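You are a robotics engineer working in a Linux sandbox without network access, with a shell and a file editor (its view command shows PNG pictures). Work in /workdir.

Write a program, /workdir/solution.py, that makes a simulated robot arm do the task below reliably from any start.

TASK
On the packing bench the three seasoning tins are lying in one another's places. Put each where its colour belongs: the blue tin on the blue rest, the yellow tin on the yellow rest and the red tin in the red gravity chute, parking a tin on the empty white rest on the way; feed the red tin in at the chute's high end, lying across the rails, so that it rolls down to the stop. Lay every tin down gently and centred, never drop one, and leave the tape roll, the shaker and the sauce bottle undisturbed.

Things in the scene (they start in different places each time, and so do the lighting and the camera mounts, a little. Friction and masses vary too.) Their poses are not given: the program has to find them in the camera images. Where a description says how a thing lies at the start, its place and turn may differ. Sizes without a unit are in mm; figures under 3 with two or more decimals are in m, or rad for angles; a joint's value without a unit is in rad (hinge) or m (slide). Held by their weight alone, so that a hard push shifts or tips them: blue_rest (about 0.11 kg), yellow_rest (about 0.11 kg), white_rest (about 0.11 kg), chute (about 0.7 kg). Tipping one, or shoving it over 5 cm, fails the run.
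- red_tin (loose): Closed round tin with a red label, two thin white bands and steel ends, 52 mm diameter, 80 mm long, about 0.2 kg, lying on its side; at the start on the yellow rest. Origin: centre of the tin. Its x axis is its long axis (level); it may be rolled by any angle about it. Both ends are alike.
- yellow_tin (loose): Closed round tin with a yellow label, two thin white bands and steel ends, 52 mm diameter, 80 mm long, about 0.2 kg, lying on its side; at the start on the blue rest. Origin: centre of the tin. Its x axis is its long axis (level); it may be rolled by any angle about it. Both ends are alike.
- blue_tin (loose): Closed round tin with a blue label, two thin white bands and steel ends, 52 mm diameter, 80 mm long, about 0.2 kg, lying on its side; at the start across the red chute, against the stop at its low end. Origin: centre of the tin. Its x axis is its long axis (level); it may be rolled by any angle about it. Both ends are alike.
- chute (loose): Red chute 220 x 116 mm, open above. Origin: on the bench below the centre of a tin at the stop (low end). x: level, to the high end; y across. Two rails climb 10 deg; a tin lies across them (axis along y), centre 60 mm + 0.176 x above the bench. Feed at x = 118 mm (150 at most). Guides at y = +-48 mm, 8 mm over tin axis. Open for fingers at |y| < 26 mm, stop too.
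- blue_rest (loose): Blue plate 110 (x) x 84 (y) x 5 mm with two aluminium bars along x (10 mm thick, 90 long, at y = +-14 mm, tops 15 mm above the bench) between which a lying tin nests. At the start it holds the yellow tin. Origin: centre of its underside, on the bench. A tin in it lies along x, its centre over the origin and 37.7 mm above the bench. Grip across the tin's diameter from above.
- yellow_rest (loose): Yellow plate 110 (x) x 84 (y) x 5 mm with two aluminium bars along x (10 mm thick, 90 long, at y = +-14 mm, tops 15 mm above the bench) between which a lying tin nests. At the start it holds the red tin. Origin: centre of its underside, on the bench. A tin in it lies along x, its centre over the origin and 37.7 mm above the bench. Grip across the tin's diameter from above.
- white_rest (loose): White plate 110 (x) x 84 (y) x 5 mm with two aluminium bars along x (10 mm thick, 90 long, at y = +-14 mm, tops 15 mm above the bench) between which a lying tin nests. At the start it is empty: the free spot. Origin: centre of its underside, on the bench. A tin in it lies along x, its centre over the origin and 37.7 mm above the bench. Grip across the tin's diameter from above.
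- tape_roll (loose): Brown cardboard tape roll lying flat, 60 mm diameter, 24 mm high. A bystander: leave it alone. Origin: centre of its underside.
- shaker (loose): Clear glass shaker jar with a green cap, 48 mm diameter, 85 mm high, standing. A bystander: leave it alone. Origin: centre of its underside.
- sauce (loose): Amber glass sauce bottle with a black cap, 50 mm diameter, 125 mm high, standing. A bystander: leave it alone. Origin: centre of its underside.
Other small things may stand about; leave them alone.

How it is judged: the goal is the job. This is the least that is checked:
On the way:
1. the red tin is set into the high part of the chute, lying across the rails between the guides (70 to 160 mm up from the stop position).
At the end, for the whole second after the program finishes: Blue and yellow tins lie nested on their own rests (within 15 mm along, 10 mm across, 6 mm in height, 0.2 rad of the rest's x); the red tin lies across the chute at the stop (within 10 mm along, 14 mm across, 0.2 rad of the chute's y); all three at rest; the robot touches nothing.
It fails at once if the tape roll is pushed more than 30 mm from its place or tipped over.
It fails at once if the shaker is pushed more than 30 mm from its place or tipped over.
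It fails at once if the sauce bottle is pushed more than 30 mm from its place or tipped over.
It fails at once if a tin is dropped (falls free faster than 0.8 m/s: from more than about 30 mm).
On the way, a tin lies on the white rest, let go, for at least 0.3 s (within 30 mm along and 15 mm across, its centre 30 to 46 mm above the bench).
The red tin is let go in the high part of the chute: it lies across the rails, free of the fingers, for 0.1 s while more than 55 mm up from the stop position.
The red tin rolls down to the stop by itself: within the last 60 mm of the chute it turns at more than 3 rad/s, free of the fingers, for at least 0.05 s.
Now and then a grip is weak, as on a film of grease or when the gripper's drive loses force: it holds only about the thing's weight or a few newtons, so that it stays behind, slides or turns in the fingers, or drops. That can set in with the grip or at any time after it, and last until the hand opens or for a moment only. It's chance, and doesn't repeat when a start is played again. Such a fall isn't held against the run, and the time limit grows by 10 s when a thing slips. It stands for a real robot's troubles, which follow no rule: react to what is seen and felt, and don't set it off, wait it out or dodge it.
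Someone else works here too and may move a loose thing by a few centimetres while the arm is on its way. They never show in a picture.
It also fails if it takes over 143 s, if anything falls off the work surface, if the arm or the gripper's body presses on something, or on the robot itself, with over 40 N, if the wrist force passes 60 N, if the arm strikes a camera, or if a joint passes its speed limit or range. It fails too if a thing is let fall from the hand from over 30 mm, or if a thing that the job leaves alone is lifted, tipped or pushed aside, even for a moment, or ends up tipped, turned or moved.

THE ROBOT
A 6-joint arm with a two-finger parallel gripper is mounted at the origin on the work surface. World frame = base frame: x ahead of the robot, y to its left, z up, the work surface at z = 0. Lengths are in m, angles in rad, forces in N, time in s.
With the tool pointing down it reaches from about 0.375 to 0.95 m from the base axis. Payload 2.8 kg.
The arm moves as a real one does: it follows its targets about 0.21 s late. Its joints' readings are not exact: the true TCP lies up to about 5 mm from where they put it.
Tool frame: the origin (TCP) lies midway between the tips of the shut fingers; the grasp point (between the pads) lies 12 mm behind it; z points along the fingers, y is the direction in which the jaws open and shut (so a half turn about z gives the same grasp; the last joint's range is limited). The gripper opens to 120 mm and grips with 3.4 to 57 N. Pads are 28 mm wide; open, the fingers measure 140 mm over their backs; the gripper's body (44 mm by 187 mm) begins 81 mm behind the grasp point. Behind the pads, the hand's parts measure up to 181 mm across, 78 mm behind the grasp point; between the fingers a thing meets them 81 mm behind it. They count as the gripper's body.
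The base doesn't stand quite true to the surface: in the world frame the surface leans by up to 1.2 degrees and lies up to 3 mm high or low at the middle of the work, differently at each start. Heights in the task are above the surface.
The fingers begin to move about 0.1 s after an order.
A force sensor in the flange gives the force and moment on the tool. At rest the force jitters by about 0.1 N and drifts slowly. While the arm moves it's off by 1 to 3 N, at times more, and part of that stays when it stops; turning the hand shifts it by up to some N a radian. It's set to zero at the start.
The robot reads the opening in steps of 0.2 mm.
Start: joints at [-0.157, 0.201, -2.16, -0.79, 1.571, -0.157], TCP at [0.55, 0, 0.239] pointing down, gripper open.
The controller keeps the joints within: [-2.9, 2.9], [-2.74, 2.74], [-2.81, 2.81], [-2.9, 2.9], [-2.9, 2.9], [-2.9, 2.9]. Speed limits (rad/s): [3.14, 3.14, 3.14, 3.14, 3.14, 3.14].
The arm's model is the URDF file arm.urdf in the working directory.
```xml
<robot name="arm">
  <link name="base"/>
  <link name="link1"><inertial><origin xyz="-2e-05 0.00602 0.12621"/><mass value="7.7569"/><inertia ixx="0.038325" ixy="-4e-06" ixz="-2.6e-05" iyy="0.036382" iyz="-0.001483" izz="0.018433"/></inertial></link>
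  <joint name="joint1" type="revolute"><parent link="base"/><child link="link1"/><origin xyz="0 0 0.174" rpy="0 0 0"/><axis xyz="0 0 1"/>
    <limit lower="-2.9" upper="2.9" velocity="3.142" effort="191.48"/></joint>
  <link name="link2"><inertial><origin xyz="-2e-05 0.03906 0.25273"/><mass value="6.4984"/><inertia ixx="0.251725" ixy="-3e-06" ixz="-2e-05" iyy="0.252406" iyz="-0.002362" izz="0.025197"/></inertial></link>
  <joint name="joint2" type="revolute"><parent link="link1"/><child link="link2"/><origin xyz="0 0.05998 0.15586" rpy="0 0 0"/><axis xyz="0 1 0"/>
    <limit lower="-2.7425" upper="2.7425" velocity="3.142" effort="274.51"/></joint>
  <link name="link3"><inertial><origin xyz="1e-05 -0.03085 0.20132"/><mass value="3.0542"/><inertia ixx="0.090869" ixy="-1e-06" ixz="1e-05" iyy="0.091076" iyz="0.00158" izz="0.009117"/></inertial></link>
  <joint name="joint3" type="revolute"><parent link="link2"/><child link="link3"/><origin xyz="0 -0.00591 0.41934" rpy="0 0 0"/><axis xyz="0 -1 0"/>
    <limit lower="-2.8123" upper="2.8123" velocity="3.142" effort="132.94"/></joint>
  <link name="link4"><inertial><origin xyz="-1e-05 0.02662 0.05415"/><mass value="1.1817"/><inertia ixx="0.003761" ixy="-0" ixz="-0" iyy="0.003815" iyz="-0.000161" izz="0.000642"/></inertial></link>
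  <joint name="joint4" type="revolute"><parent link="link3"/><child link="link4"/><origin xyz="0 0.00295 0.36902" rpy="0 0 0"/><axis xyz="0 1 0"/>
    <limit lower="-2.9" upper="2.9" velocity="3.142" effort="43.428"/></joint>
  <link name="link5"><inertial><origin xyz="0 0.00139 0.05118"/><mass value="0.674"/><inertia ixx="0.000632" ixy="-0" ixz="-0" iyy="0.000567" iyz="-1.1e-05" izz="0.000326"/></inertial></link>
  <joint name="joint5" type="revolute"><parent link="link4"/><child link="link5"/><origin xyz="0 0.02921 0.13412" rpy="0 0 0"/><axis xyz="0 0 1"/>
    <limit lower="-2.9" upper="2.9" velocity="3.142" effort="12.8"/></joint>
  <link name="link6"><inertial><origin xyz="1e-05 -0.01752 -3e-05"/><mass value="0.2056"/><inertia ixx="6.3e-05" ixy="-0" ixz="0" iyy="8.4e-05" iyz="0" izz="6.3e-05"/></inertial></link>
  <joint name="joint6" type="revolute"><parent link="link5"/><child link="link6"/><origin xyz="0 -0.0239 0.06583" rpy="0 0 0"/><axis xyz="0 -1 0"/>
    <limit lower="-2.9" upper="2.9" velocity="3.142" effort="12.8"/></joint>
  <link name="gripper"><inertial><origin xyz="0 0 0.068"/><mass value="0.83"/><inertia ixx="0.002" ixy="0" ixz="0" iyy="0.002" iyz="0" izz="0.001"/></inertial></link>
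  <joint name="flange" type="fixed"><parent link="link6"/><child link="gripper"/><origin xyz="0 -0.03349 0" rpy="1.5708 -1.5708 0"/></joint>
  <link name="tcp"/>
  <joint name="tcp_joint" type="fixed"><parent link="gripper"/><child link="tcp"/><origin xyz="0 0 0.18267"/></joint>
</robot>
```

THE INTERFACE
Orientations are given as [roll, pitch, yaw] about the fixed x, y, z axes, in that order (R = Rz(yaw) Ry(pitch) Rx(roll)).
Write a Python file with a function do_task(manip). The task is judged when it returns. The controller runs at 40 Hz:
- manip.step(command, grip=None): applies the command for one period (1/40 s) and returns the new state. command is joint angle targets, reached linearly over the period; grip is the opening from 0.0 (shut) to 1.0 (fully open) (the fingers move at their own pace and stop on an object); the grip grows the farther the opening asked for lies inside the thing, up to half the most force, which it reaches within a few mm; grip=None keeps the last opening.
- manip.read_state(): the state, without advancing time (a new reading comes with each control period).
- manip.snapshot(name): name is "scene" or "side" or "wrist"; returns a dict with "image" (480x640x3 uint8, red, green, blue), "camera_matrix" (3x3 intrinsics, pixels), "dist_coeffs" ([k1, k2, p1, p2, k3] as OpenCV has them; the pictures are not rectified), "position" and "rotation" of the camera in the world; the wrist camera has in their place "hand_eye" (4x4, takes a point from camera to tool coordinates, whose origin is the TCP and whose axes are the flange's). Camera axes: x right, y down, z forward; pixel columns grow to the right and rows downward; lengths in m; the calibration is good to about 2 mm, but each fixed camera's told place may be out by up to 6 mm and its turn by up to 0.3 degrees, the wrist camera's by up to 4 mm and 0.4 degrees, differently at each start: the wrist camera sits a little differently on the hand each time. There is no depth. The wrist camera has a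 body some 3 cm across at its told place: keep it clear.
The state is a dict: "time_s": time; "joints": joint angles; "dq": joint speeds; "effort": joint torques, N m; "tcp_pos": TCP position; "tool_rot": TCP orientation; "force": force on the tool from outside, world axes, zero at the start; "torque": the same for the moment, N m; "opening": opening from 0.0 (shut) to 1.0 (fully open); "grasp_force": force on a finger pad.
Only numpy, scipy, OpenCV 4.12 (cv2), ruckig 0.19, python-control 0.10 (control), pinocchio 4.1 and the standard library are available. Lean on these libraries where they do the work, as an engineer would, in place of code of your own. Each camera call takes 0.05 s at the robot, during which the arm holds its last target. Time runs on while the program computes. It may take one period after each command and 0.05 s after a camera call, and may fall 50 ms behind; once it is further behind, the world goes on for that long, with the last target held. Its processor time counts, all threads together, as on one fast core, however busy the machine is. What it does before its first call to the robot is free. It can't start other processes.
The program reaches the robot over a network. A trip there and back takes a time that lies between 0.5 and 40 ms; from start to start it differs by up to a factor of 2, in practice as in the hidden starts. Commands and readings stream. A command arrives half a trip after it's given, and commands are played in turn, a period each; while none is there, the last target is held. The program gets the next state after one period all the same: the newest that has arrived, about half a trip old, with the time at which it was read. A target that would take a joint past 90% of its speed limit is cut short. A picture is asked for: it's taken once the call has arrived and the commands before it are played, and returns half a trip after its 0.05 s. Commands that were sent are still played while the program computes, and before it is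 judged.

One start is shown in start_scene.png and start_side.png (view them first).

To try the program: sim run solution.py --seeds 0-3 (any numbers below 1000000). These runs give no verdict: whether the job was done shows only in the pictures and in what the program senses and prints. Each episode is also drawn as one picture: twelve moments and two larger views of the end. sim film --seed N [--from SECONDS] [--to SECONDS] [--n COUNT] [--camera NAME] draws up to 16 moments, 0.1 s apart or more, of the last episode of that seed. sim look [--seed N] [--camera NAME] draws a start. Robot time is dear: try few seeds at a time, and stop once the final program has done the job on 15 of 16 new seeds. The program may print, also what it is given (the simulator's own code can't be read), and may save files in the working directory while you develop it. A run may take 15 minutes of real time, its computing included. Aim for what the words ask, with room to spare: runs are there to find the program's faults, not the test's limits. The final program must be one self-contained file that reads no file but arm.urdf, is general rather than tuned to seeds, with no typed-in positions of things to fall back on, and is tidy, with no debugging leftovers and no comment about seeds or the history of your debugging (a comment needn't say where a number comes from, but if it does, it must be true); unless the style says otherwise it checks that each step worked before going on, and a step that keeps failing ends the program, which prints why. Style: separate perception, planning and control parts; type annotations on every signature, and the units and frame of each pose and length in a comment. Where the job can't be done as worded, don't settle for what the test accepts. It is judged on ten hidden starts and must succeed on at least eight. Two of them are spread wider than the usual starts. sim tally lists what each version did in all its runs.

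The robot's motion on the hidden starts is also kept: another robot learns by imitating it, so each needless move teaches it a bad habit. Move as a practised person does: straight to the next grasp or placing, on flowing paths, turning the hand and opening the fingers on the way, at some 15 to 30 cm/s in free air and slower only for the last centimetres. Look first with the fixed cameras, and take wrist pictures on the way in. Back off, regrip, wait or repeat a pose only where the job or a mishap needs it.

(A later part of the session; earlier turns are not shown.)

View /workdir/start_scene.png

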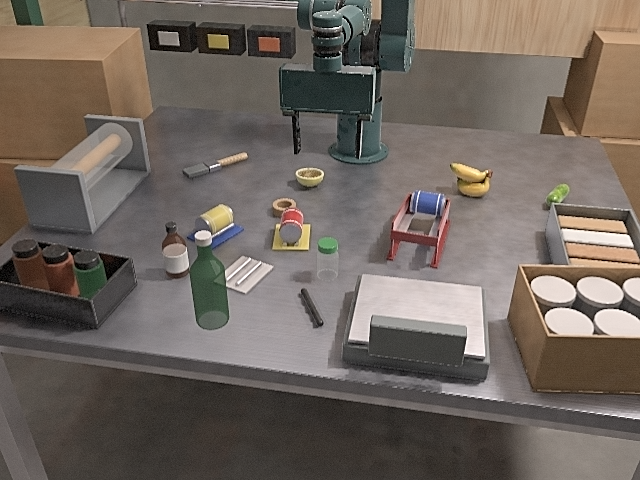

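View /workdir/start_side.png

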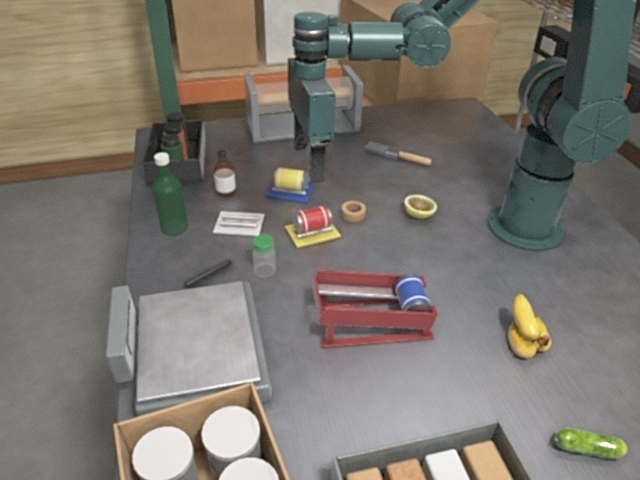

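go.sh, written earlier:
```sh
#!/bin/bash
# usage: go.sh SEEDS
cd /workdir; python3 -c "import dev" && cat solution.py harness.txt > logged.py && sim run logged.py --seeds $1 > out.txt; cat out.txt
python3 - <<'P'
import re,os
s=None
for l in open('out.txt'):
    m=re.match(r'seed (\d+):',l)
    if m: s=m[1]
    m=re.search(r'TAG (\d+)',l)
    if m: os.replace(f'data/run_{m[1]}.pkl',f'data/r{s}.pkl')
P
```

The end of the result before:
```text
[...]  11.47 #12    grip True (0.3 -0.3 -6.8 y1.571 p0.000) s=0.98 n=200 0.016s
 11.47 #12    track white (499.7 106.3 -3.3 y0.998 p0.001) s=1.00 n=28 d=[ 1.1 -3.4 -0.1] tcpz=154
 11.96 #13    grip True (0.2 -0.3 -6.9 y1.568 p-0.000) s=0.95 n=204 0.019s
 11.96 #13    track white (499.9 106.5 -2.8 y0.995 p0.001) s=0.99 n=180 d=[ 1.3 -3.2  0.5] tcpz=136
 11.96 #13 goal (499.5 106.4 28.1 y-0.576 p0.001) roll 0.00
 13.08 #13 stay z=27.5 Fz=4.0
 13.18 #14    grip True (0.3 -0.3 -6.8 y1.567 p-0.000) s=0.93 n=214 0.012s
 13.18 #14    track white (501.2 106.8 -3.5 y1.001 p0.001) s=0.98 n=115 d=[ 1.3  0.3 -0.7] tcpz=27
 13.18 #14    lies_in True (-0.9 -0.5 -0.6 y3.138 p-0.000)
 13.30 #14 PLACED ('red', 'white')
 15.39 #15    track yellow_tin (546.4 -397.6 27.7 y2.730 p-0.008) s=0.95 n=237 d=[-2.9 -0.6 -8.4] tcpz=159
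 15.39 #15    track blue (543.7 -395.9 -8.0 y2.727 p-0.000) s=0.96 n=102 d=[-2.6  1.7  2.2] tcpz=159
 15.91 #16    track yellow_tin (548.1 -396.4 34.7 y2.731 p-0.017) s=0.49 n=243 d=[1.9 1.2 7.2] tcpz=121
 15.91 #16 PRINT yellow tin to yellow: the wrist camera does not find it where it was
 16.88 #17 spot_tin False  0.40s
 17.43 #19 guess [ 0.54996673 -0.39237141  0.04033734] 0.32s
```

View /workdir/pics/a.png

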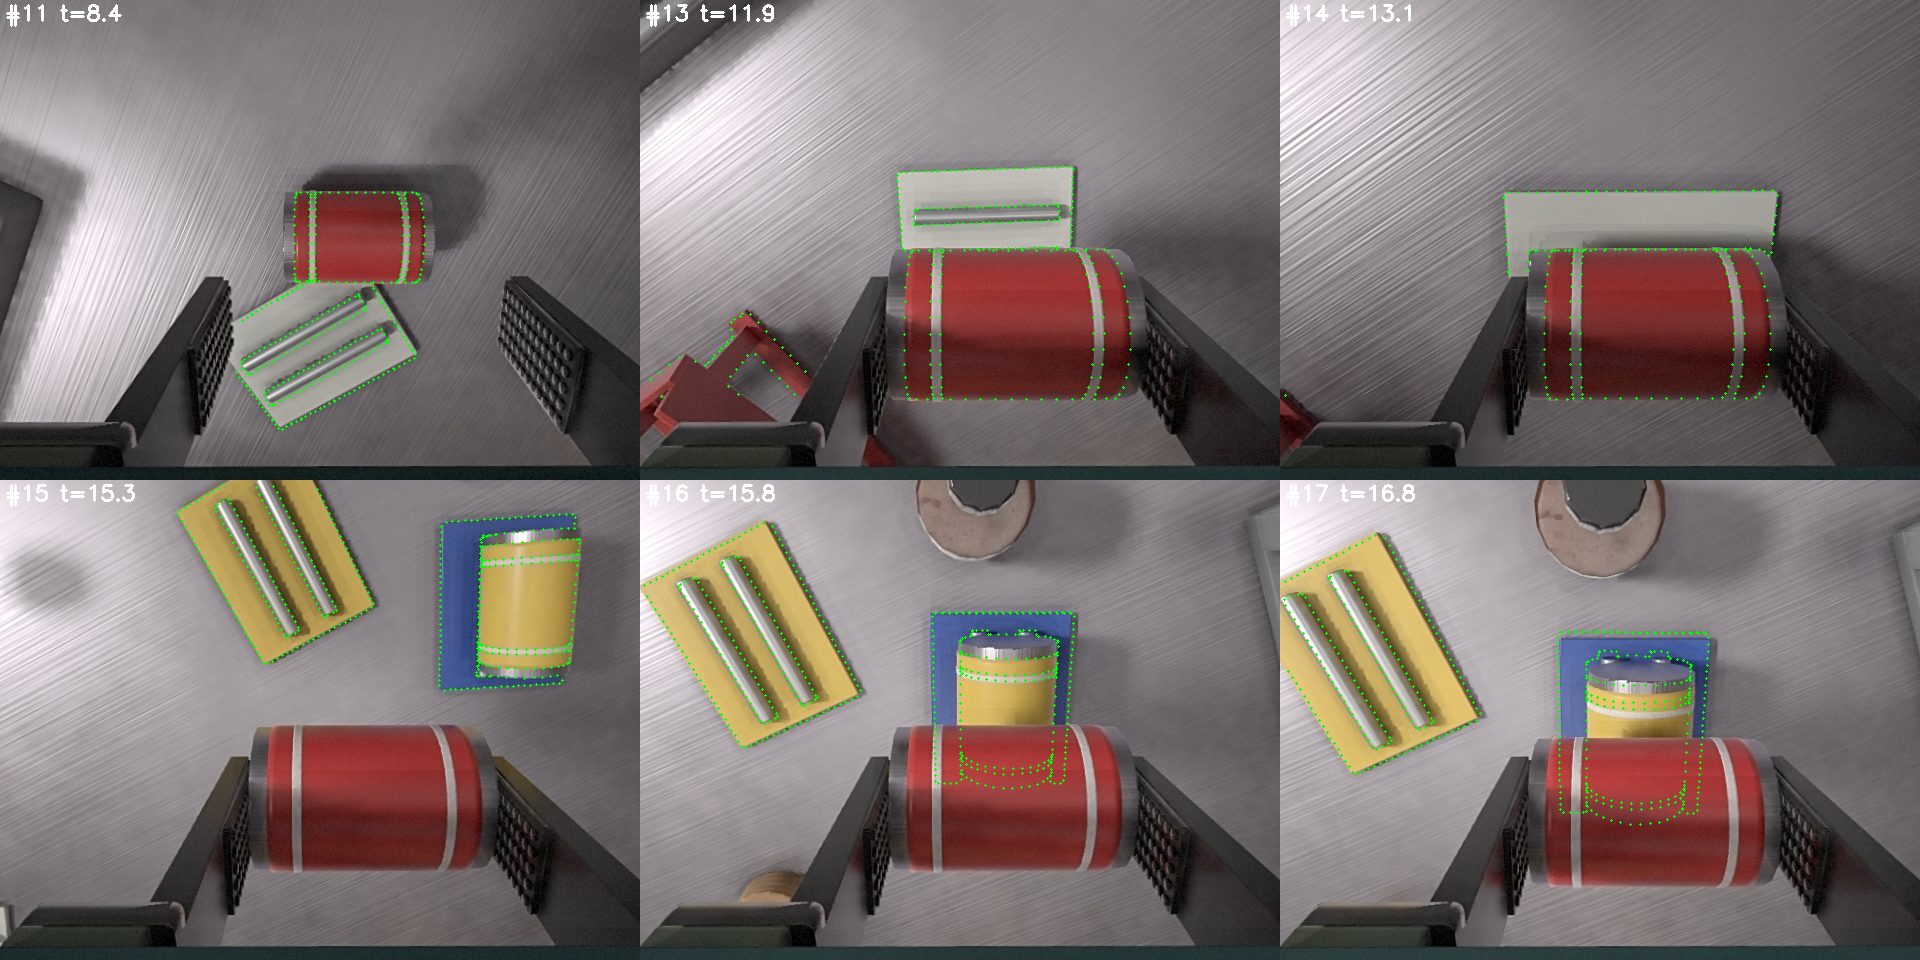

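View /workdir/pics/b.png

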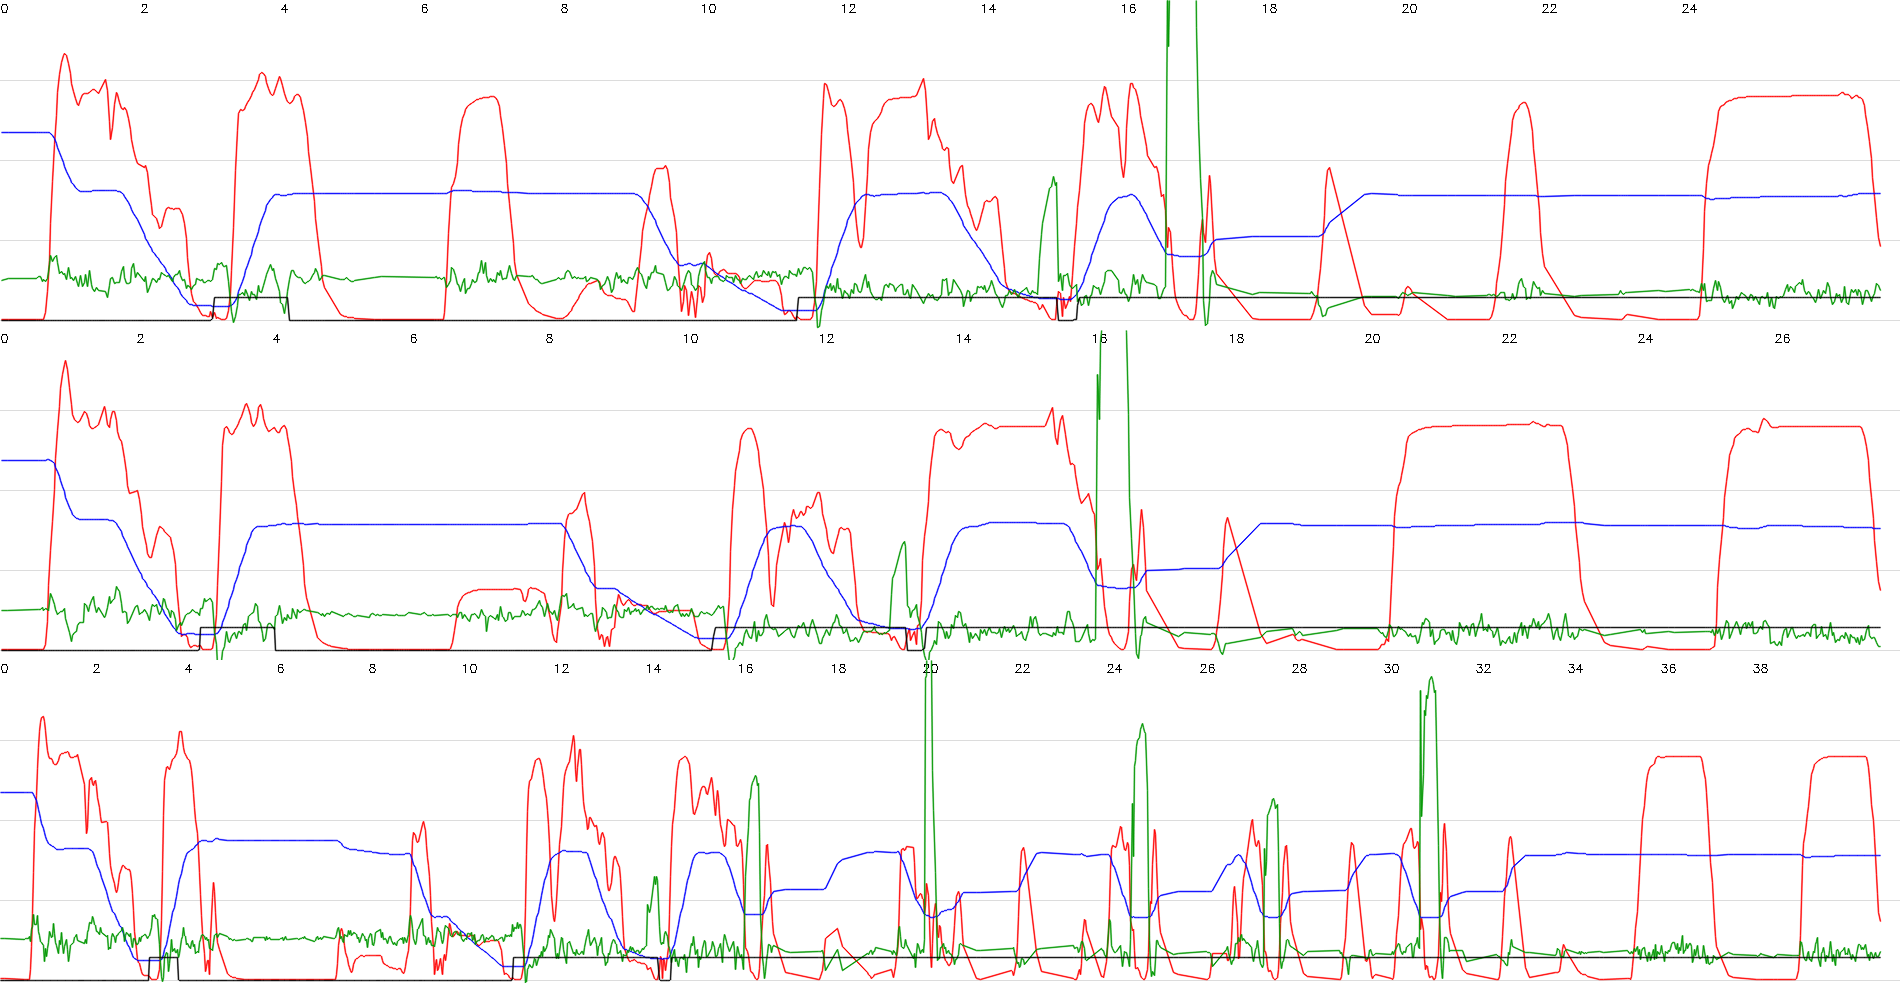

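```bash
cd /workdir; python3 - <<'E'
from ed import edit
edit('6_job.py','''        self.arm.set_gap(world.hold.open_gap)
        return self''','''        return self''','''            arm.steer(goal, yaw)
            return goal
''','''            arm.steer(goal, yaw)
            if not arm.held_width:    # by now the fingers are clear of the last tin
                arm.set_gap(world.hold.open_gap)
            return goal
''')
E
sed -i 's/in (1,4,7)/in _W/; s/^_rng=.*/_rng=np.random.default_rng(); _W=[(3,5),(2,5),(4,)][_rng.integers(3)]/' drop.txt
./go.sh 2-5 drop.txt | grep -v TAG;  python3 ev.py 2 3 4 5| grep -E "FORCED|spot|guess|PRINT|PICK|PLACED"
```

```text
seed 2: ran (47.83 s, 1.81 s of it while the program computed)
  peaks (forces smoothed over 0.04 s; joint_speed as a share of its limit): {'wrist_N': 13.06, 'joint_speed': 0.52}
  printed:
    9.73 yellow tin to yellow: the tin slipped out of the fingers
    30.04 red tin to chute: the tin slipped out of the fingers
    46.30 all three tins are in their places
seed 3: ran (33.47 s, 3.97 s of it while the program computed)
  peaks (forces smoothed over 0.04 s; joint_speed as a share of its limit): {'wrist_N': 11.91, 'joint_speed': 0.31}
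  printed:
    17.69 blue tin to blue: the tin slipped out of the fingers
    32.16 stopped: the blue tin is not to be found lying still within reach
seed 4: ran (41.25 s, 1.35 s of it while the program computed)
  peaks (forces smoothed over 0.04 s; joint_speed as a share of its limit): {'wrist_N': 10.35, 'joint_speed': 0.52}
  printed:
    23.08 red tin to chute: the tin slipped out of the fingers
    39.78 all three tins are in their places
seed 5: ran (48.9 s, 3.01 s of it while the program computed)
  peaks (forces smoothed over 0.04 s; joint_speed as a share of its limit): {'wrist_N': 9.66, 'joint_speed': 0.56}
  printed:
    14.57 blue tin to blue: the tin slipped out of the fingers
    27.73 red tin to chute: the tin slipped out of the fingers
    47.42 all three tins are in their places
seed 2 drawn, picture: /workdir/pics/film_31_2.png
seed 3 drawn, picture: /workdir/pics/film_31_3.png
seed 4 drawn, picture: /workdir/pics/film_31_4.png
seed 5 drawn, picture: /workdir/pics/film_31_5.png
4 run
  3.06 #3 PICKED gap 51.4 F 28.5
  6.29 #6 PLACED ('red', 'white')
  8.75 #8 PICKED gap 51.4 F 28.5
  9.73 #9 FORCED DROP at [ 0.535 -0.226  0.157]
  9.73 #9 PRINT yellow tin to yellow: the tin slipped out of the fingers
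 10.23 #10 spot_tin True (594.8 -280.0 22.5 y0.243 p-0.224) 0.09s
 10.62 #11 spot_tin True (576.3 -220.0 15.5 y0.228 p0.000) 0.09s
 11.02 #12 spot_tin True (574.1 -202.5 15.4 y0.295 p0.000) 0.10s
 11.41 #13 spot_tin True (582.5 -229.3 15.2 y0.290 p0.000) 0.10s
 11.81 #14 spot_tin True (581.5 -226.0 15.2 y0.291 p0.000) 0.10s
 12.21 #15 spot_tin True (581.5 -226.0 15.1 y0.291 p0.000) 0.09s
 15.77 #17 PICKED gap 79.8 F 28.5
 18.77 #20 PLACED ('yellow', 'yellow')
 22.98 #22 PICKED gap 51.4 F 28.5
 26.67 #25 PLACED ('blue', 'blue')
 29.07 #27 PICKED gap 51.4 F 28.5
 30.04 #27 FORCED DROP at [0.515 0.092 0.155]
 30.04 #27 PRINT red tin to chute: the tin slipped out of the fingers
 30.54 #28 spot_tin True (502.7 141.1 19.0 y0.664 p0.000) 0.08s
 30.93 #29 spot_tin True (490.0 157.4 19.3 y0.665 p0.000) 0.08s
 31.31 #30 spot_tin True (485.1 163.9 19.9 y0.664 p0.000) 0.08s
 31.68 #31 spot_tin True (485.1 164.2 20.1 y0.664 p0.000) 0.08s
 35.52 #33 PICKED gap 79.8 F 28.5
 38.63 #36 PLACED ('red', 'white')
 41.61 #38 PICKED gap 51.4 F 28.5
 44.80 #41 PLACED ('red', 'chute')
 46.30 #44 PRINT all three tins are in their places
  2.98 #3 PICKED gap 51.4 F 28.5
  6.60 #6 PLACED ('red', 'white')
 10.31 #8 PICKED gap 51.4 F 28.5
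 12.87 #11 PLACED ('yellow', 'yellow')
 17.02 #13 PICKED gap 51.4 F 28.5
 17.69 #13 FORCED DROP at [0.373 0.307 0.147]
 17.69 #13 PRINT blue tin to blue: the tin slipped out of the fingers
 18.51 #14 spot_tin False  0.17s
 18.87 #16 guess [ 0.57095886 -0.36085565  0.02270186] 0.60s
 22.12 #17 spot_tin False  0.31s
 22.62 #19 guess [ 0.57114579 -0.38558924  0.02158564] 0.58s
 23.73 #20 spot_tin False  0.24s
 24.16 #22 guess [0.35675926 0.32536517 0.026     ] 0.40s
 27.68 #23 spot_tin False  0.16s
 28.02 #25 guess [0.35680496 0.32568594 0.026     ] 0.41s
 28.59 #26 spot_tin False  0.16s
 28.94 #28 guess [ 0.65972161 -0.34798041  0.07      ] 0.22s
 32.16 #28 PRINT stopped: the blue tin is not to be found lying still within reach
  3.27 #3 PICKED gap 51.5 F 28.7
  6.37 #6 PLACED ('red', 'white')
  8.81 #8 PICKED gap 51.5 F 28.7
 12.54 #11 PLACED ('yellow', 'yellow')
 16.73 #13 PICKED gap 51.5 F 28.7
 19.88 #16 PLACED ('blue', 'blue')
 22.31 #18 PICKED gap 51.5 F 28.7
 23.08 #18 FORCED DROP at [ 0.588 -0.035  0.149]
 23.08 #18 PRINT red tin to chute: the tin slipped out of the fingers
 23.66 #19 spot_tin True (585.0 64.0 24.5 y0.394 p0.000) 0.10s
 24.05 #20 spot_tin True (597.3 23.6 19.2 y0.386 p0.000) 0.09s
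 24.43 #21 spot_tin True (602.8 10.1 19.3 y0.385 p0.000) 0.09s
 24.80 #22 spot_tin True (596.3 26.2 19.3 y0.384 p0.000) 0.11s
 25.20 #23 spot_tin True (594.2 31.6 19.3 y0.383 p0.000) 0.10s
 25.59 #24 spot_tin True (594.1 31.6 19.3 y0.383 p0.000) 0.10s
 29.53 #26 PICKED gap 79.8 F 28.4
 32.39 #29 PLACED ('red', 'white')
 35.23 #31 PICKED gap 51.5 F 28.7
 38.33 #34 PLACED ('red', 'chute')
 39.78 #37 PRINT all three tins are in their places
  2.40 #3 PICKED gap 51.5 F 28.7
  5.17 #6 PLACED ('red', 'white')
  7.76 #8 PICKED gap 51.5 F 28.7
 10.53 #11 PLACED ('yellow', 'yellow')
 13.60 #13 PICKED gap 51.5 F 28.7
 14.57 #13 FORCED DROP at [0.478 0.158 0.151]
 14.57 #13 PRINT blue tin to blue: the tin slipped out of the fingers
 15.07 #14 spot_tin True (537.3 64.7 17.3 y0.695 p0.000) 0.10s
 15.46 #15 spot_tin True (582.0 10.7 15.6 y0.692 p0.000) 0.10s
 15.85 #16 spot_tin True (616.5 -30.8 14.8 y0.692 p0.000) 0.11s
 16.25 #17 spot_tin True (623.1 -38.7 14.6 y0.716 p0.000) 0.10s
 16.64 #18 spot_tin True (623.1 -38.6 14.6 y0.717 p0.000) 0.11s
 20.62 #20 PICKED gap 79.8 F 28.5
 23.89 #23 PLACED ('blue', 'blue')
 26.32 #25 PICKED gap 51.5 F 28.7
 27.73 #25 FORCED DROP at [ 0.518 -0.058  0.153]
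 27.73 #25 PRINT red tin to chute: the tin slipped out of the fingers
 28.27 #26 spot_tin True (588.1 86.1 19.0 y1.180 p0.000) 0.07s
 28.62 #27 spot_tin True (611.3 78.3 19.3 y1.175 p0.000) 0.12s
 29.04 #28 spot_tin True (624.3 72.8 19.3 y1.171 p0.000) 0.15s
 29.50 #29 spot_tin False  0.31s
 30.02 #31 guess [0.63498878 0.05478497 0.026     ] 0.64s
 31.55 #32 spot_tin True (625.0 72.6 18.9 y1.184 p0.000) 0.06s
 35.57 #34 PICKED gap 79.8 F 28.5
 39.24 #37 PLACED ('red', 'white')
 42.15 #39 PICKED gap 51.5 F 28.7
 45.95 #42 PLACED ('red', 'chute')
 47.42 #45 PRINT all three tins are in their places
```

```bash
cd /workdir; python3 show.py 5 28,29,32; cp pics/a.png pics/c.png; python3 show.py 3 14,15,16,23,24,26; python3 -c "
import cv2,numpy as np
cv2.imwrite('pics/a.png',np.vstack([cv2.imread('pics/a.png'),cv2.imread('pics/c.png')]))"
```

View /workdir/pics/a.png

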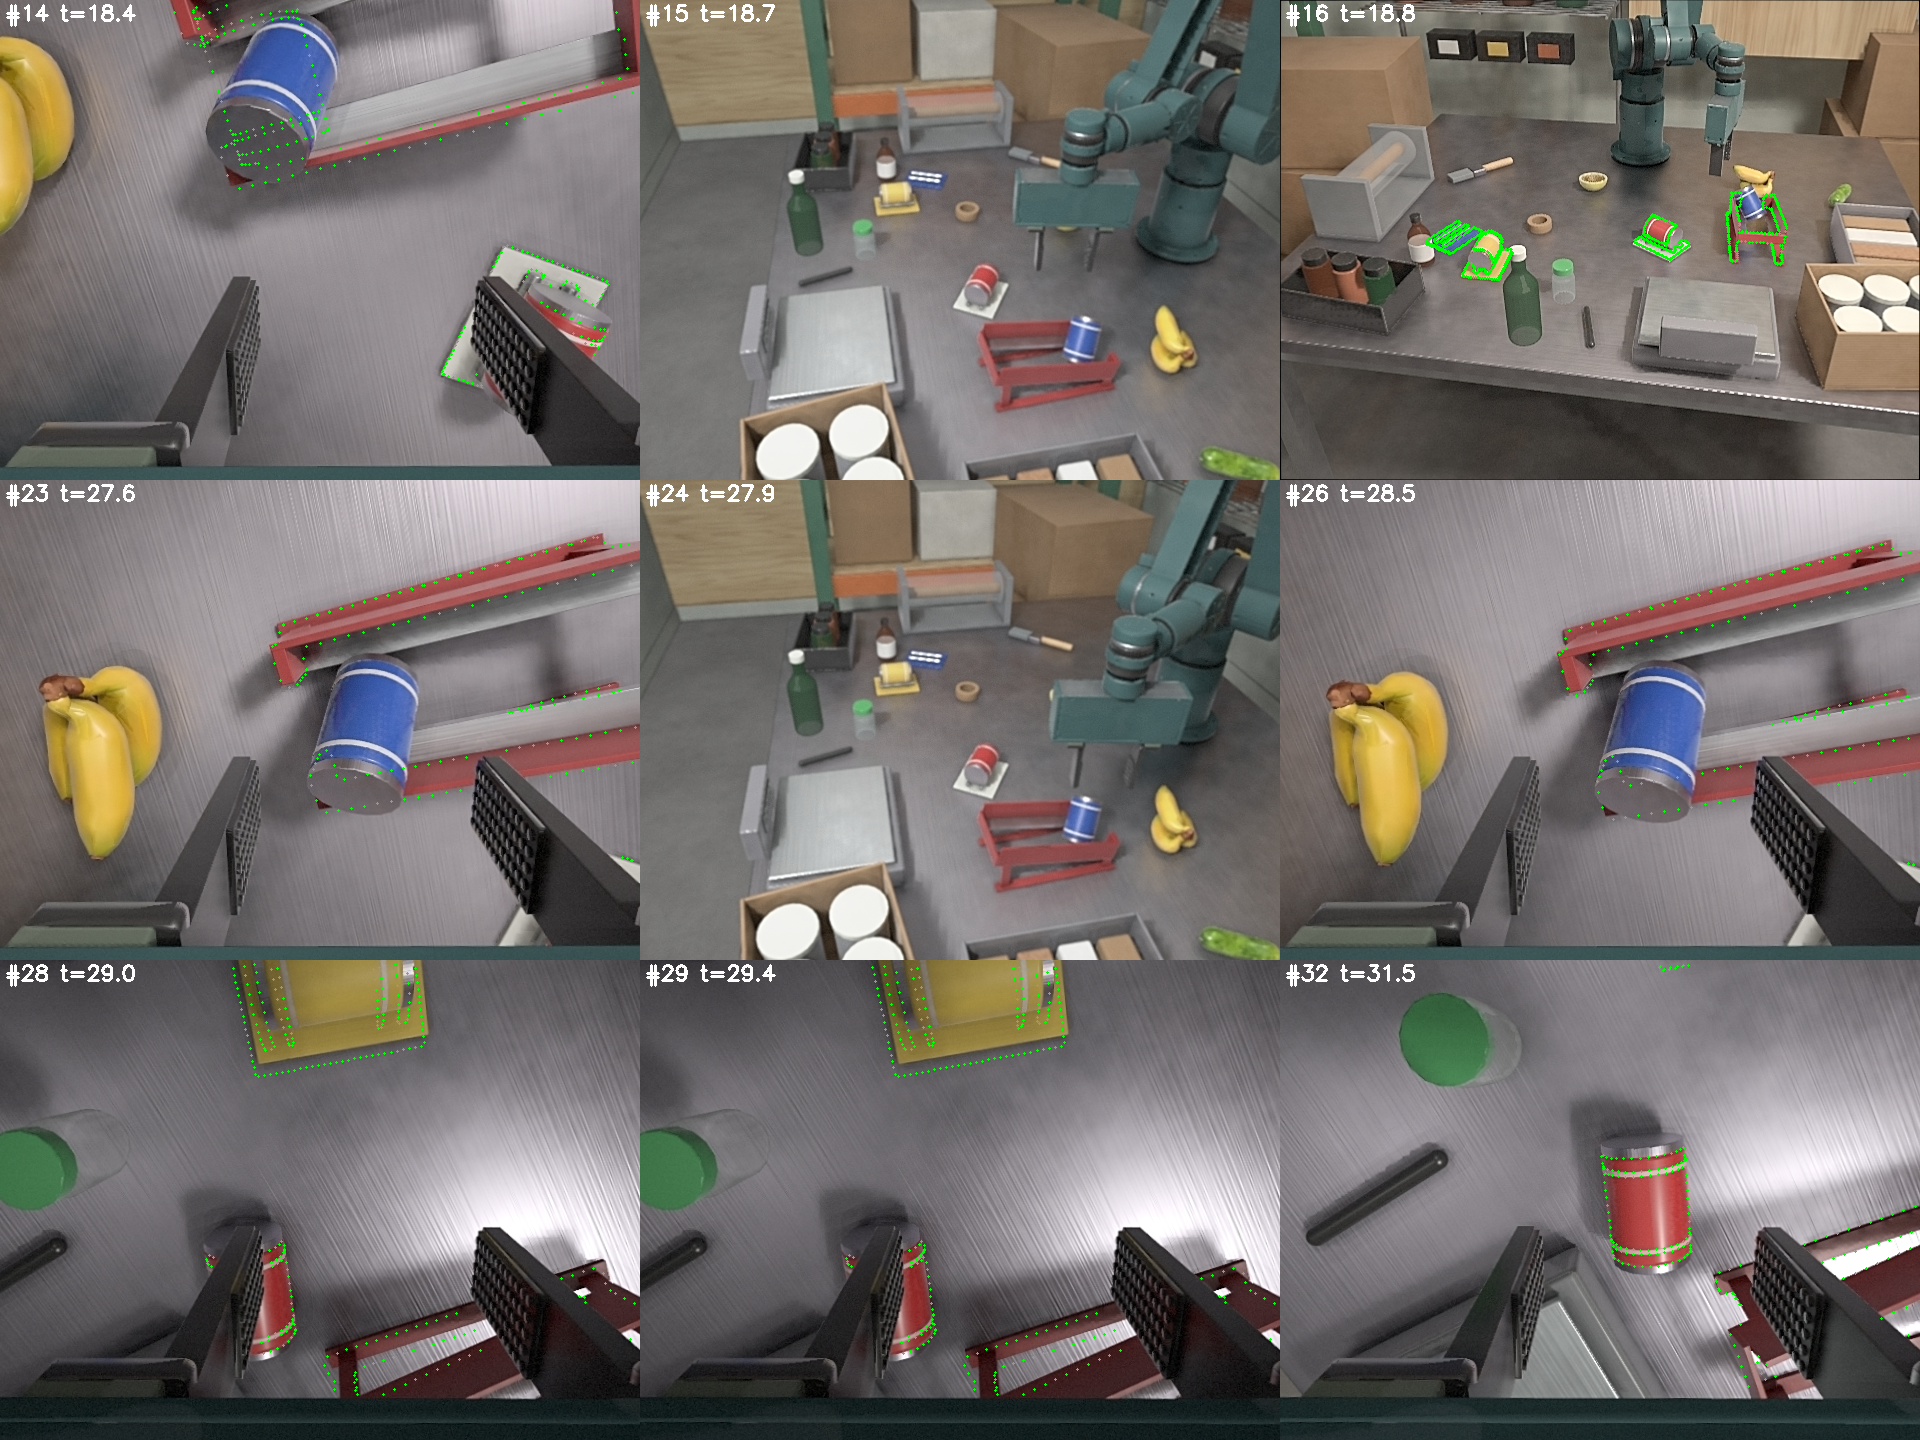

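```bash
cd /workdir; python3 - <<'E'
from ed import edit
edit('0_head.py','''def wrap(''','''def slope(pose: Array) -> float:
    """Angle (rad) by which the pose's x axis dips towards the parent's -z."""
    return float(-np.arcsin(np.clip(pose[2, 0], -1, 1)))


def wrap(''')
edit('1_vision.py','''          reach: float) -> Fit:
    """Finds a level body within `reach` (m) of `centre` (m, world), near one of `yaws` (rad)."""''','''          pitch: float = 0.0) -> Fit:
    """Finds a body at this pitch (rad) near `centre` (m, world) and one of `yaws` (rad)."""''',
'''    step = 0.005    # m
    shifts = grid(span(reach, step), span(reach, step))
    found = [search(view, visible_edges(view, body, make_pose(centre, yaw), others),
                    [make_pose(centre, yaw + turn) for turn in (-0.13, 0.0, 0.13)], shifts, step)''','''    reach, step = 0.03, 0.005    # m
    shifts = grid(span(reach, step), span(reach, step))
    found = [search(view, visible_edges(view, body, make_pose(centre, yaw, pitch), others),
                    [make_pose(centre, yaw + turn, pitch) for turn in span(0.13, 0.13)], shifts, step)''')
edit('2_survey.py','others: Sequence[Placed], reach: float = 0.03) -> Fit:','others: Sequence[Placed]) -> Fit:','yaws, others, reach)','yaws, others)',
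'for height in (TIN_RADIUS, 0.045, 0.07):','for height in (TIN_RADIUS, 0.045, 0.065, 0.085):','peaks(score, 3)]\n    return [(point','peaks(score, 2)]\n    return [(point')
edit('3_world.py','''        for centre, yaws in self.seat_leads() + stray_leads([view], (), COLOURS[tin]):
            if best.support < 0.8 and view.contains(view.project(centre)):
                rough = sweep(view, body, centre, yaws, others, 0.03)
''','''        strays = stray_leads([view], (), COLOURS[tin])
        leads = [(*lead, 0.0) for lead in self.seat_leads() + strays]
        leads += [(*lead, pitch) for pitch in (0.35, -0.35, 0.7, -0.7) for lead in strays[:4]]
        for centre, yaws, pitch in leads:
            if best.support < 0.78 and view.contains(view.project(centre)):
                rough = sweep(view, body, centre, yaws, others, pitch)
''','if abs(pose[2, 0]) > 0.08:','if abs(slope(pose)) > 0.08:')
edit('4_plan.py','MAX_LEAN = 0.22                 # rad','''MAX_LEAN = 0.22                 # rad about a tin's axis
MAX_TILT = 0.4                  # rad along a tin; more would bring the arm's wrist too low''',
'''    return max((BY_ENDS, BY_SIDES), key=merit)''','''    return BY_SIDES if abs(slope(tin)) > 0.25 else max((BY_ENDS, BY_SIDES), key=merit)''',
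'''    axis = target[:3, 0] * np.sign(target[:2, 0] @ (np.cos(yaw), np.sin(yaw)))
    slope, turned = -np.arcsin([axis[2], grip[2, 0]])
''','''    tilt = slope(target) * np.sign(np.cos(heading(target) - yaw)) + slope(grip)
''','np.clip(slope + turned, -0.8, 0.8)','np.clip(tilt, -MAX_TILT, MAX_TILT)',
'''def tool_pose(''','''def leftover_slope(grip: Array) -> float:
    """Slope (rad) of a tin with pose `grip` (tool frame) that tilting the hand cannot take out."""
    return max(0.0, abs(slope(grip)) - MAX_TILT)


def tool_pose(''')
edit('6_job.py','''            return world.holders[holder] @ (FEED_SEAT if holder == "chute" else REST_SEAT)
''','''            low_end = make_pose((0, 0, TIN_HALF_LENGTH * np.sin(leftover_slope(world.grip))))
            return world.holders[holder] @ (FEED_SEAT if holder == "chute" else REST_SEAT) @ low_end
''','''        if see(arm.look("wrist")) and not lies_in(world.tins[tin], seat()):
''','''        seen, askew = see(arm.look("wrist")), leftover_slope(world.grip) > 0.06
        if seen and not askew and not lies_in(world.tins[tin], seat()):
''','''        world.tins[tin] = world.seat(holder)
''','''        world.tins[tin] = world.seat(holder)
        if askew:
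            raise Mishap("the tin had turned in the fingers and went down on one end")
''')
E
cat > t12.py <<'E'
from dev import *
np.set_printoptions(precision=1)
L=pickle.load(open('data/r3.pkl','rb'));sh=L['shots'];w=World([logview(s) for s in sh[:2]]);O=[]
for i in(14,23,26,17):
    w.holders=dict(sh[i]['holders']);w.tins=dict(sh[i]['tins']);w.tins.pop('blue',None);v=logview(sh[i]);t=time.process_time();r=w.spot_tin(v,'blue')
    print(r,time.process_time()-t,(w.tins['blue'][:3,3]*1e3,heading(w.tins['blue']),slope(w.tins['blue'])) if r else '')
    if r: print(w.see_tin(v,'blue'),finger_room(w.tins['blue'],BY_SIDES,w.obstacles('blue'))*1e3)
E
python3 t12.py
cat > shift.txt <<'E'
# stands in for a thing being moved: the program's belief is shifted just before a last look
_rng=np.random.default_rng(); _S={'name':None,'n':0}
_oa=Job.approach
def _ap(self,target,see,crowded=False):
    n=[0]; w=self.world
    def see2(v):
        n[0]+=1
        if n[0]==2: pass
        return see(v)
    def target2():
        return target()
    def see1(v):
        n[0]+=1
        if n[0]==1 and not crowded:
            p=target(); h=min(w.holders,key=lambda k:np.linalg.norm(w.holders[k][:2,3]-p[:2,3])-(.08 if k=='chute' else 0))
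            a=_rng.uniform(0,6.3); d=_rng.uniform(.025,.045); c=w.holders[h][:3,3]
            M=make_pose(c+[d*np.cos(a),d*np.sin(a),0],_rng.uniform(-.15,.15))@make_pose(-c)
            for t in list(w.tins):
                if w.holder_of(t,2.)==h: w.tins[t]=M@w.tins[t]
            w.holders[h]=M@w.holders[h]; _ev('SHIFT %s %.0f mm dir %.1f'%(h,d*1e3,a)); return True
        return see(v)
    return _oa(self,target,see1,crowded)
Job.approach=_ap
E
./go.sh 6,8 shift.txt | grep -v TAG; python3 ev.py 6 8 | grep -E "SHIFT|PRINT|track|stay" | awk '$1<40' | cut -c1-120
```

```text
True 0.6451439539999999 (array([367.1, 311. ,  45.3]), 0.9699242456399084, 0.8431776686196418)
True 0.0
True 0.7026965610000002 (array([368.1, 307.6,  48.5]), 0.9837768768183005, 0.8448377749696708)
True 0.0
True 0.6820440860000003 (array([367.5, 308.4,  53. ]), 0.975874182825778, 0.8722047160003651)
True 0.0
False 1.1236793760000001 
seed 6: ran (32.74 s, 0.62 s of it while the program computed)
  peaks (forces smoothed over 0.04 s; joint_speed as a share of its limit): {'wrist_N': 6.09, 'joint_speed': 0.37}
  printed:
    31.25 all three tins are in their places
seed 8: ran (36.03 s, 0.88 s of it while the program computed)
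  peaks (forces smoothed over 0.04 s; joint_speed as a share of its limit): {'wrist_N': 10.79, 'joint_speed': 0.53}
  printed:
    10.23 yellow tin to yellow: the tin slipped out of the fingers
    26.98 red tin to chute: the tin slipped out of the fingers
    34.52 all three tins are in their places
seed 6 drawn, picture: /workdir/pics/film_33_6.png
seed 8 drawn, picture: /workdir/pics/film_33_8.png
2 run
  1.70 #2 SHIFT yellow 42 mm dir 6.2
  2.28 #3    track red_tin (363.2 -310.8 43.7 y0.414 p-0.004) s=0.93 n=225 d=[-44.7   8.6   7. ] tcpz=130
  2.28 #3    track yellow (362.0 -310.6 6.2 y0.419 p-0.000) s=0.87 n=83 d=[-1.5  0.1 -0.3] tcpz=130
  2.80 #4    track red_tin (367.2 -311.3 43.9 y0.421 p0.020) s=0.95 n=230 d=[ 3.7 -0.6 -0.2] tcpz=77
  2.80 #4    track yellow (364.6 -311.9 3.6 y0.419 p-0.001) s=0.94 n=106 d=[-1.6  0.  -1.2] tcpz=77
  5.17 #5 SHIFT white 42 mm dir 3.1
  5.73 #6    track white (558.6 -18.6 1.7 y0.315 p-0.000) s=0.93 n=209 d=[40.6 -3.2  2.8] tcpz=133
  6.22 #7    track white (557.2 -17.6 1.3 y0.315 p-0.001) s=0.90 n=137 d=[-1.4  1.  -0.5] tcpz=76
  7.00 #7 stay z=30.0 Fz=1.1
  7.08 #8    track white (558.2 -17.8 1.3 y0.315 p-0.001) s=0.96 n=111 d=[ 1.  -0.2 -0. ] tcpz=29
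  8.25 #9 SHIFT blue 44 mm dir 2.4
  8.99 #10    track yellow_tin (669.5 -196.2 36.5 y-0.202 p-0.019) s=0.94 n=221 d=[ 29.  -28.5  -0.1] tcpz=135
  8.99 #10    track blue (672.3 -196.3 0.4 y-0.201 p-0.001) s=0.99 n=108 d=[ 2.3 -0.1  0.7] tcpz=135
  9.61 #11    track yellow_tin (670.8 -195.1 38.7 y-0.200 p0.016) s=0.86 n=229 d=[0.8 1.1 1.3] tcpz=72
  9.61 #11    track blue (672.0 -195.4 -0.4 y-0.204 p-0.001) s=0.96 n=111 d=[ 1.9 -0.3 -0.4] tcpz=72
 11.90 #12 SHIFT yellow 37 mm dir 2.8
 12.48 #13    track yellow (365.9 -312.2 4.9 y0.420 p-0.001) s=0.96 n=135 d=[ 35.5 -13.2   1.3] tcpz=143
 12.95 #14    track yellow (363.1 -311.5 2.9 y0.416 p-0.002) s=0.90 n=105 d=[-2.8  0.7 -2. ] tcpz=82
 13.70 #14 stay z=32.7 Fz=1.2
 13.79 #15    track yellow (364.3 -312.2 3.3 y0.419 p-0.002) s=0.84 n=64 d=[ 1.2 -0.7  0.5] tcpz=32
 16.56 #16 SHIFT chute 38 mm dir 4.9
 17.23 #17    track blue_tin (459.2 337.8 62.3 y1.490 p-0.001) s=0.89 n=212 d=[-6.8 36.3  3.1] tcpz=153
 17.23 #17    track chute (458.6 335.6 4.8 y-0.079 p-0.001) s=0.80 n=112 d=[-0.5 -2.2  2.5] tcpz=153
 17.68 #18    track blue_tin (459.9 336.2 64.0 y1.494 p0.009) s=0.83 n=226 d=[ 0.7 -1.6  1.7] tcpz=97
 17.68 #18    track chute (459.8 333.5 4.7 y-0.072 p-0.001) s=0.82 n=103 d=[-0.2 -2.3  1.2] tcpz=97
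 20.90 #19 SHIFT blue 44 mm dir 3.5
 21.59 #20    track blue (672.3 -195.1 -0.2 y-0.205 p-0.002) s=1.00 n=147 d=[42.3 13.8  0.2] tcpz=136
 22.23 #21    track blue (671.6 -195.9 -1.7 y-0.206 p-0.002) s=0.92 n=117 d=[-0.8 -0.7 -1.6] tcpz=70
 23.08 #21 stay z=25.5 Fz=2.2
 23.18 #22    track blue (672.9 -196.1 -1.4 y-0.202 p-0.003) s=0.90 n=95 d=[ 1.3 -0.3  0.4] tcpz=25
 24.32 #23 SHIFT white 33 mm dir 4.5
 24.83 #24    track red_tin (557.4 -18.4 39.2 y0.313 p-0.013) s=0.97 n=215 d=[ 7.1 31.5  0.2] tcpz=139
 24.83 #24    track white (558.8 -17.6 2.5 y0.314 p-0.000) s=0.93 n=170 d=[0.9 0.7 0.2] tcpz=139
 25.27 #25    track red_tin (557.6 -19.7 39.7 y0.311 p-0.005) s=0.92 n=229 d=[-0.3 -1.4 -0.3] tcpz=79
 25.27 #25    track white (558.5 -19.0 1.6 y0.314 p-0.001) s=0.89 n=161 d=[ 0.7  0.6 -0.6] tcpz=79
 27.71 #26 SHIFT chute 34 mm dir 0.6
 28.20 #27    track chute (457.2 334.6 5.1 y-0.079 p-0.001) s=0.76 n=147 d=[-31.  -17.4   0.4] tcpz=162
 28.62 #28    track chute (458.6 335.8 5.3 y-0.073 p-0.002) s=0.69 n=160 d=[1.4 1.2 0.2] tcpz=120
 29.54 #28 stay z=73.0 Fz=2.1
 29.63 #29    track chute (457.5 335.7 4.6 y-0.075 p-0.003) s=0.61 n=142 d=[-1.1 -0.1 -0.7] tcpz=72
 31.25 #32    track red_tin (454.6 333.9 62.5 y1.487 p-0.001) s=0.94 n=221 d=[-3.  -2.1 -2.1] tcpz=178
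 31.25 #32    track chute (454.9 335.5 3.5 y-0.075 p-0.003) s=0.76 n=189 d=[0.2 1.6 1. ] tcpz=178
 31.25 #32    track yellow_tin (364.4 -312.2 41.0 y0.019 p-0.002) s=0.00 n=0 d=[0. 0. 0.] tcpz=178
 31.25 #32    track pair (349.3 -341.5 3.3 y0.018 p-0.002) s=0.00 n=220 d=[-15.  -29.3   0. ] tcpz=178
 31.25 #32    track pair (374.8 -313.7 3.4 y0.421 p-0.002) s=0.89 n=288 d=[10.5 -1.5  0. ] tcpz=178
 31.25 #32    track blue_tin (672.9 -196.2 36.3 y-0.602 p-0.003) s=0.00 n=0 d=[0. 0. 0.] tcpz=178
 31.25 #32    track pair (674.5 -194.6 -1.4 y-0.209 p-0.003) s=0.77 n=218 d=[ 1.7  1.6 -0. ] tcpz=178
 31.25 #32 PRINT all three tins are in their places
  1.77 #2 SHIFT yellow 33 mm dir 1.6
  2.37 #3    track red_tin (363.5 -313.6 36.8 y-0.298 p-0.000) s=0.94 n=230 d=[  0.7 -23.6  -0.4] tcpz=132
  2.37 #3    track yellow (365.8 -314.5 -0.2 y-0.297 p-0.001) s=1.00 n=151 d=[ 2.3 -0.9  0.6] tcpz=132
  2.76 #4    track red_tin (365.3 -313.0 39.4 y-0.292 p0.025) s=0.90 n=241 d=[1.8 0.6 2.5] tcpz=73
  2.76 #4    track yellow (366.0 -313.5 -0.6 y-0.296 p-0.001) s=0.97 n=121 d=[ 1.9 -0.7 -0.6] tcpz=73
  5.10 #5 SHIFT white 28 mm dir 2.5
  5.64 #6    track white (545.9 -17.1 -2.0 y2.732 p0.000) s=0.97 n=180 d=[ 19.3 -14.6  -0.1] tcpz=133
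  6.01 #7    track white (545.7 -16.0 -3.0 y2.731 p0.000) s=0.95 n=146 d=[-0.2  1.  -1. ] tcpz=72
  6.88 #7 stay z=25.0 Fz=5.1
  6.97 #8    track white (547.4 -16.4 -3.1 y2.727 p-0.000) s=0.86 n=116 d=[ 1.7 -0.4 -0.1] tcpz=24
  8.03 #9 SHIFT blue 27 mm dir 4.7
  8.57 #10    track yellow_tin (548.9 -182.0 38.0 y-0.160 p0.031) s=0.93 n=208 d=[-2.6 36.4  0.9] tcpz=136
  8.57 #10    track blue (549.7 -182.2 -2.7 y-0.160 p-0.001) s=0.97 n=114 d=[ 2.3 -0.4 -0.2] tcpz=136
  9.03 #11    track yellow_tin (549.9 -184.0 38.9 y-0.162 p0.036) s=0.87 n=229 d=[ 2.6 -2.2  3.6] tcpz=75
  9.03 #11    track blue (549.9 -184.2 -3.0 y-0.162 p-0.001) s=0.96 n=107 d=[ 2.  -0.6 -1.1] tcpz=75
 10.23 #11 PRINT yellow tin to yellow: the tin slipped out of the fingers
 10.65 #12    track yellow (366.0 -313.5 -0.6 y-0.696 p-0.001) s=0.00 n=0 d=[0. 0. 0.] tcpz=119
 10.65 #12    track red_tin (547.2 -14.0 33.0 y2.724 p0.006) s=0.98 n=163 d=[-0.2  2.5 -1.7] tcpz=119
 10.65 #12    track white (548.7 -17.4 -1.1 y2.728 p0.002) s=0.96 n=166 d=[ 1.2 -3.   3.1] tcpz=119
 10.96 #13 SHIFT blue 30 mm dir 2.8
 11.40 #14    track yellow_tin (548.6 -184.3 36.9 y-0.160 p0.023) s=0.88 n=230 d=[30.  -8.8  2.3] tcpz=72
 11.40 #14    track blue (550.1 -185.0 -2.3 y-0.161 p-0.001) s=0.97 n=106 d=[ 2.4 -0.6  0.1] tcpz=72
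 11.81 #15    track yellow_tin (547.6 -183.6 37.7 y-0.155 p0.030) s=0.88 n=230 d=[-0.1  0.8  2.4] tcpz=70
 11.81 #15    track blue (548.5 -184.2 -2.6 y-0.159 p-0.001) s=0.97 n=114 d=[ 2.3 -0.5 -0.3] tcpz=70
 13.68 #16 SHIFT yellow 26 mm dir 2.5
 14.24 #17    track yellow (366.7 -312.3 -0.8 y-0.297 p-0.002) s=0.80 n=121 d=[ 21.4 -14.   -0.2] tcpz=137
 14.61 #18    track yellow (366.3 -311.7 -0.7 y-0.294 p-0.002) s=0.89 n=112 d=[-0.4  0.6  0. ] tcpz=76
 15.48 #18 stay z=26.4 Fz=3.8
 15.57 #19    track yellow (367.5 -312.8 -0.6 y-0.297 p-0.003) s=0.90 n=86 d=[ 1.2 -1.   0.1] tcpz=26
 17.89 #20 SHIFT chute 37 mm dir 1.3
 18.51 #21    track blue_tin (466.1 209.0 55.6 y1.741 p-0.003) s=0.94 n=207 d=[-14.  -35.   -3.3] tcpz=152
 18.51 #21    track chute (465.6 207.1 -2.4 y0.167 p-0.003) s=0.97 n=159 d=[-0.5 -2.   2.1] tcpz=152
 18.98 #22    track blue_tin (466.6 209.8 57.4 y1.742 p-0.014) s=0.83 n=217 d=[0.4 0.7 1.9] tcpz=94
 18.98 #22    track chute (466.9 208.5 -2.4 y0.163 p-0.002) s=0.81 n=145 d=[ 0.5 -1.9  1.2] tcpz=94
 21.54 #23 SHIFT blue 44 mm dir 3.0
 22.11 #24    track blue (549.7 -184.9 -2.6 y-0.164 p-0.001) s=0.98 n=143 d=[44.6 -7.4  0. ] tcpz=131
 22.62 #25    track blue (549.2 -184.6 -2.9 y-0.161 p-0.002) s=0.96 n=111 d=[-0.5  0.3 -0.3] tcpz=70
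 23.48 #25 stay z=23.4 Fz=3.6
 23.56 #26    track blue (550.1 -184.9 -2.7 y-0.159 p-0.002) s=0.87 n=65 d=[ 0.9 -0.3  0.2] tcpz=23
 24.60 #27 SHIFT white 45 mm dir 1.5
 25.21 #28    track red_tin (546.7 -18.6 35.8 y2.737 p0.002) s=0.96 n=219 d=[ -5.  -48.9   2.2] tcpz=136
 25.21 #28    track white (547.5 -19.0 -0.0 y2.734 p0.000) s=0.71 n=183 d=[ 0.8 -0.4  1.8] tcpz=136
 25.73 #29    track red_tin (547.1 -16.0 34.7 y2.730 p0.003) s=0.93 n=230 d=[ 0.3  2.7 -1.1] tcpz=75
 25.73 #29    track white (548.0 -16.6 -1.3 y2.729 p0.000) s=0.77 n=183 d=[ 0.8 -0.6  1.6] tcpz=75
 26.98 #29 PRINT red tin to chute: the tin slipped out of the fingers
 27.38 #30    track chute (464.1 213.1 -4.9 y0.155 p-0.002) s=1.00 n=41 d=[-2.8  4.5 -2.5] tcpz=124
 27.38 #30    track blue_tin (549.8 -188.7 32.3 y-0.162 p-0.014) s=0.91 n=92 d=[-0.4 -3.9 -2.7] tcpz=124
 27.38 #30    track blue (550.8 -188.3 -2.9 y-0.155 p-0.000) s=0.86 n=88 d=[0.6 0.1 1.8] tcpz=124
 27.75 #31 SHIFT white 34 mm dir 2.5
 28.16 #32    track red_tin (548.6 -17.8 35.4 y2.727 p-0.012) s=0.98 n=206 d=[ 28.2 -22.8   2.2] tcpz=70
 28.16 #32    track white (548.8 -18.3 -1.9 y2.726 p0.001) s=0.84 n=187 d=[ 0.6 -0.6  1. ] tcpz=70
 28.60 #33    track red_tin (546.6 -16.0 34.7 y2.729 p-0.001) s=0.91 n=229 d=[-1.6  1.7 -0.1] tcpz=69
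 28.60 #33    track white (547.3 -16.8 -2.0 y2.731 p0.002) s=0.91 n=184 d=[ 0.7 -0.7  1.1] tcpz=69
 30.73 #34 SHIFT chute 43 mm dir 4.2
 31.39 #35    track chute (464.2 208.6 -2.4 y0.165 p-0.004) s=0.86 n=146 d=[23.1 32.3  2.5] tcpz=154
 31.83 #36    track chute (463.3 207.6 -1.3 y0.163 p-0.005) s=0.87 n=143 d=[-0.9 -1.   1.1] tcpz=113
 32.81 #36 stay z=65.3 Fz=2.9
 32.90 #37    track chute (464.7 208.2 -1.3 y0.165 p-0.006) s=0.89 n=114 d=[1.4 0.7 0. ] tcpz=65
 34.52 #40    track red_tin (462.8 208.6 56.5 y1.743 p-0.009) s=0.97 n=175 d=[-2.2  0.3 -2.2] tcpz=170
 34.52 #40    track chute (463.3 207.3 -2.3 y0.167 p-0.003) s=0.92 n=185 d=[ 0.9 -1.7  2. ] tcpz=170
 34.52 #40    track yellow_tin (367.6 -312.8 37.1 y-0.697 p-0.003) s=0.00 n=0 d=[0. 0. 0.] tcpz=170
 34.52 #40    track pair (368.6 -313.2 -0.6 y-0.009 p-0.003) s=0.38 n=79 d=[ 1.1 -0.4 -0. ] tcpz=170
 34.52 #40    track pair (378.7 -316.3 -0.6 y-0.354 p-0.003) s=0.67 n=222 d=[11.2 -3.6 -0. ] tcpz=170
 34.52 #40    track blue_tin (550.2 -188.4 32.9 y-0.554 p0.000) s=0.00 n=0 d=[0. 0. 0.] tcpz=170
 34.52 #40    track pair (550.8 -188.3 -2.9 y-0.555 p-0.000) s=0.00 n=0 d=[0. 0. 0.] tcpz=170
 34.52 #40    track pair (555.4 -188.4 -2.9 y-0.086 p-0.000) s=0.29 n=230 d=[ 4.6 -0.1  0. ] tcpz=170
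 34.52 #40 PRINT all three tins are in their places
```

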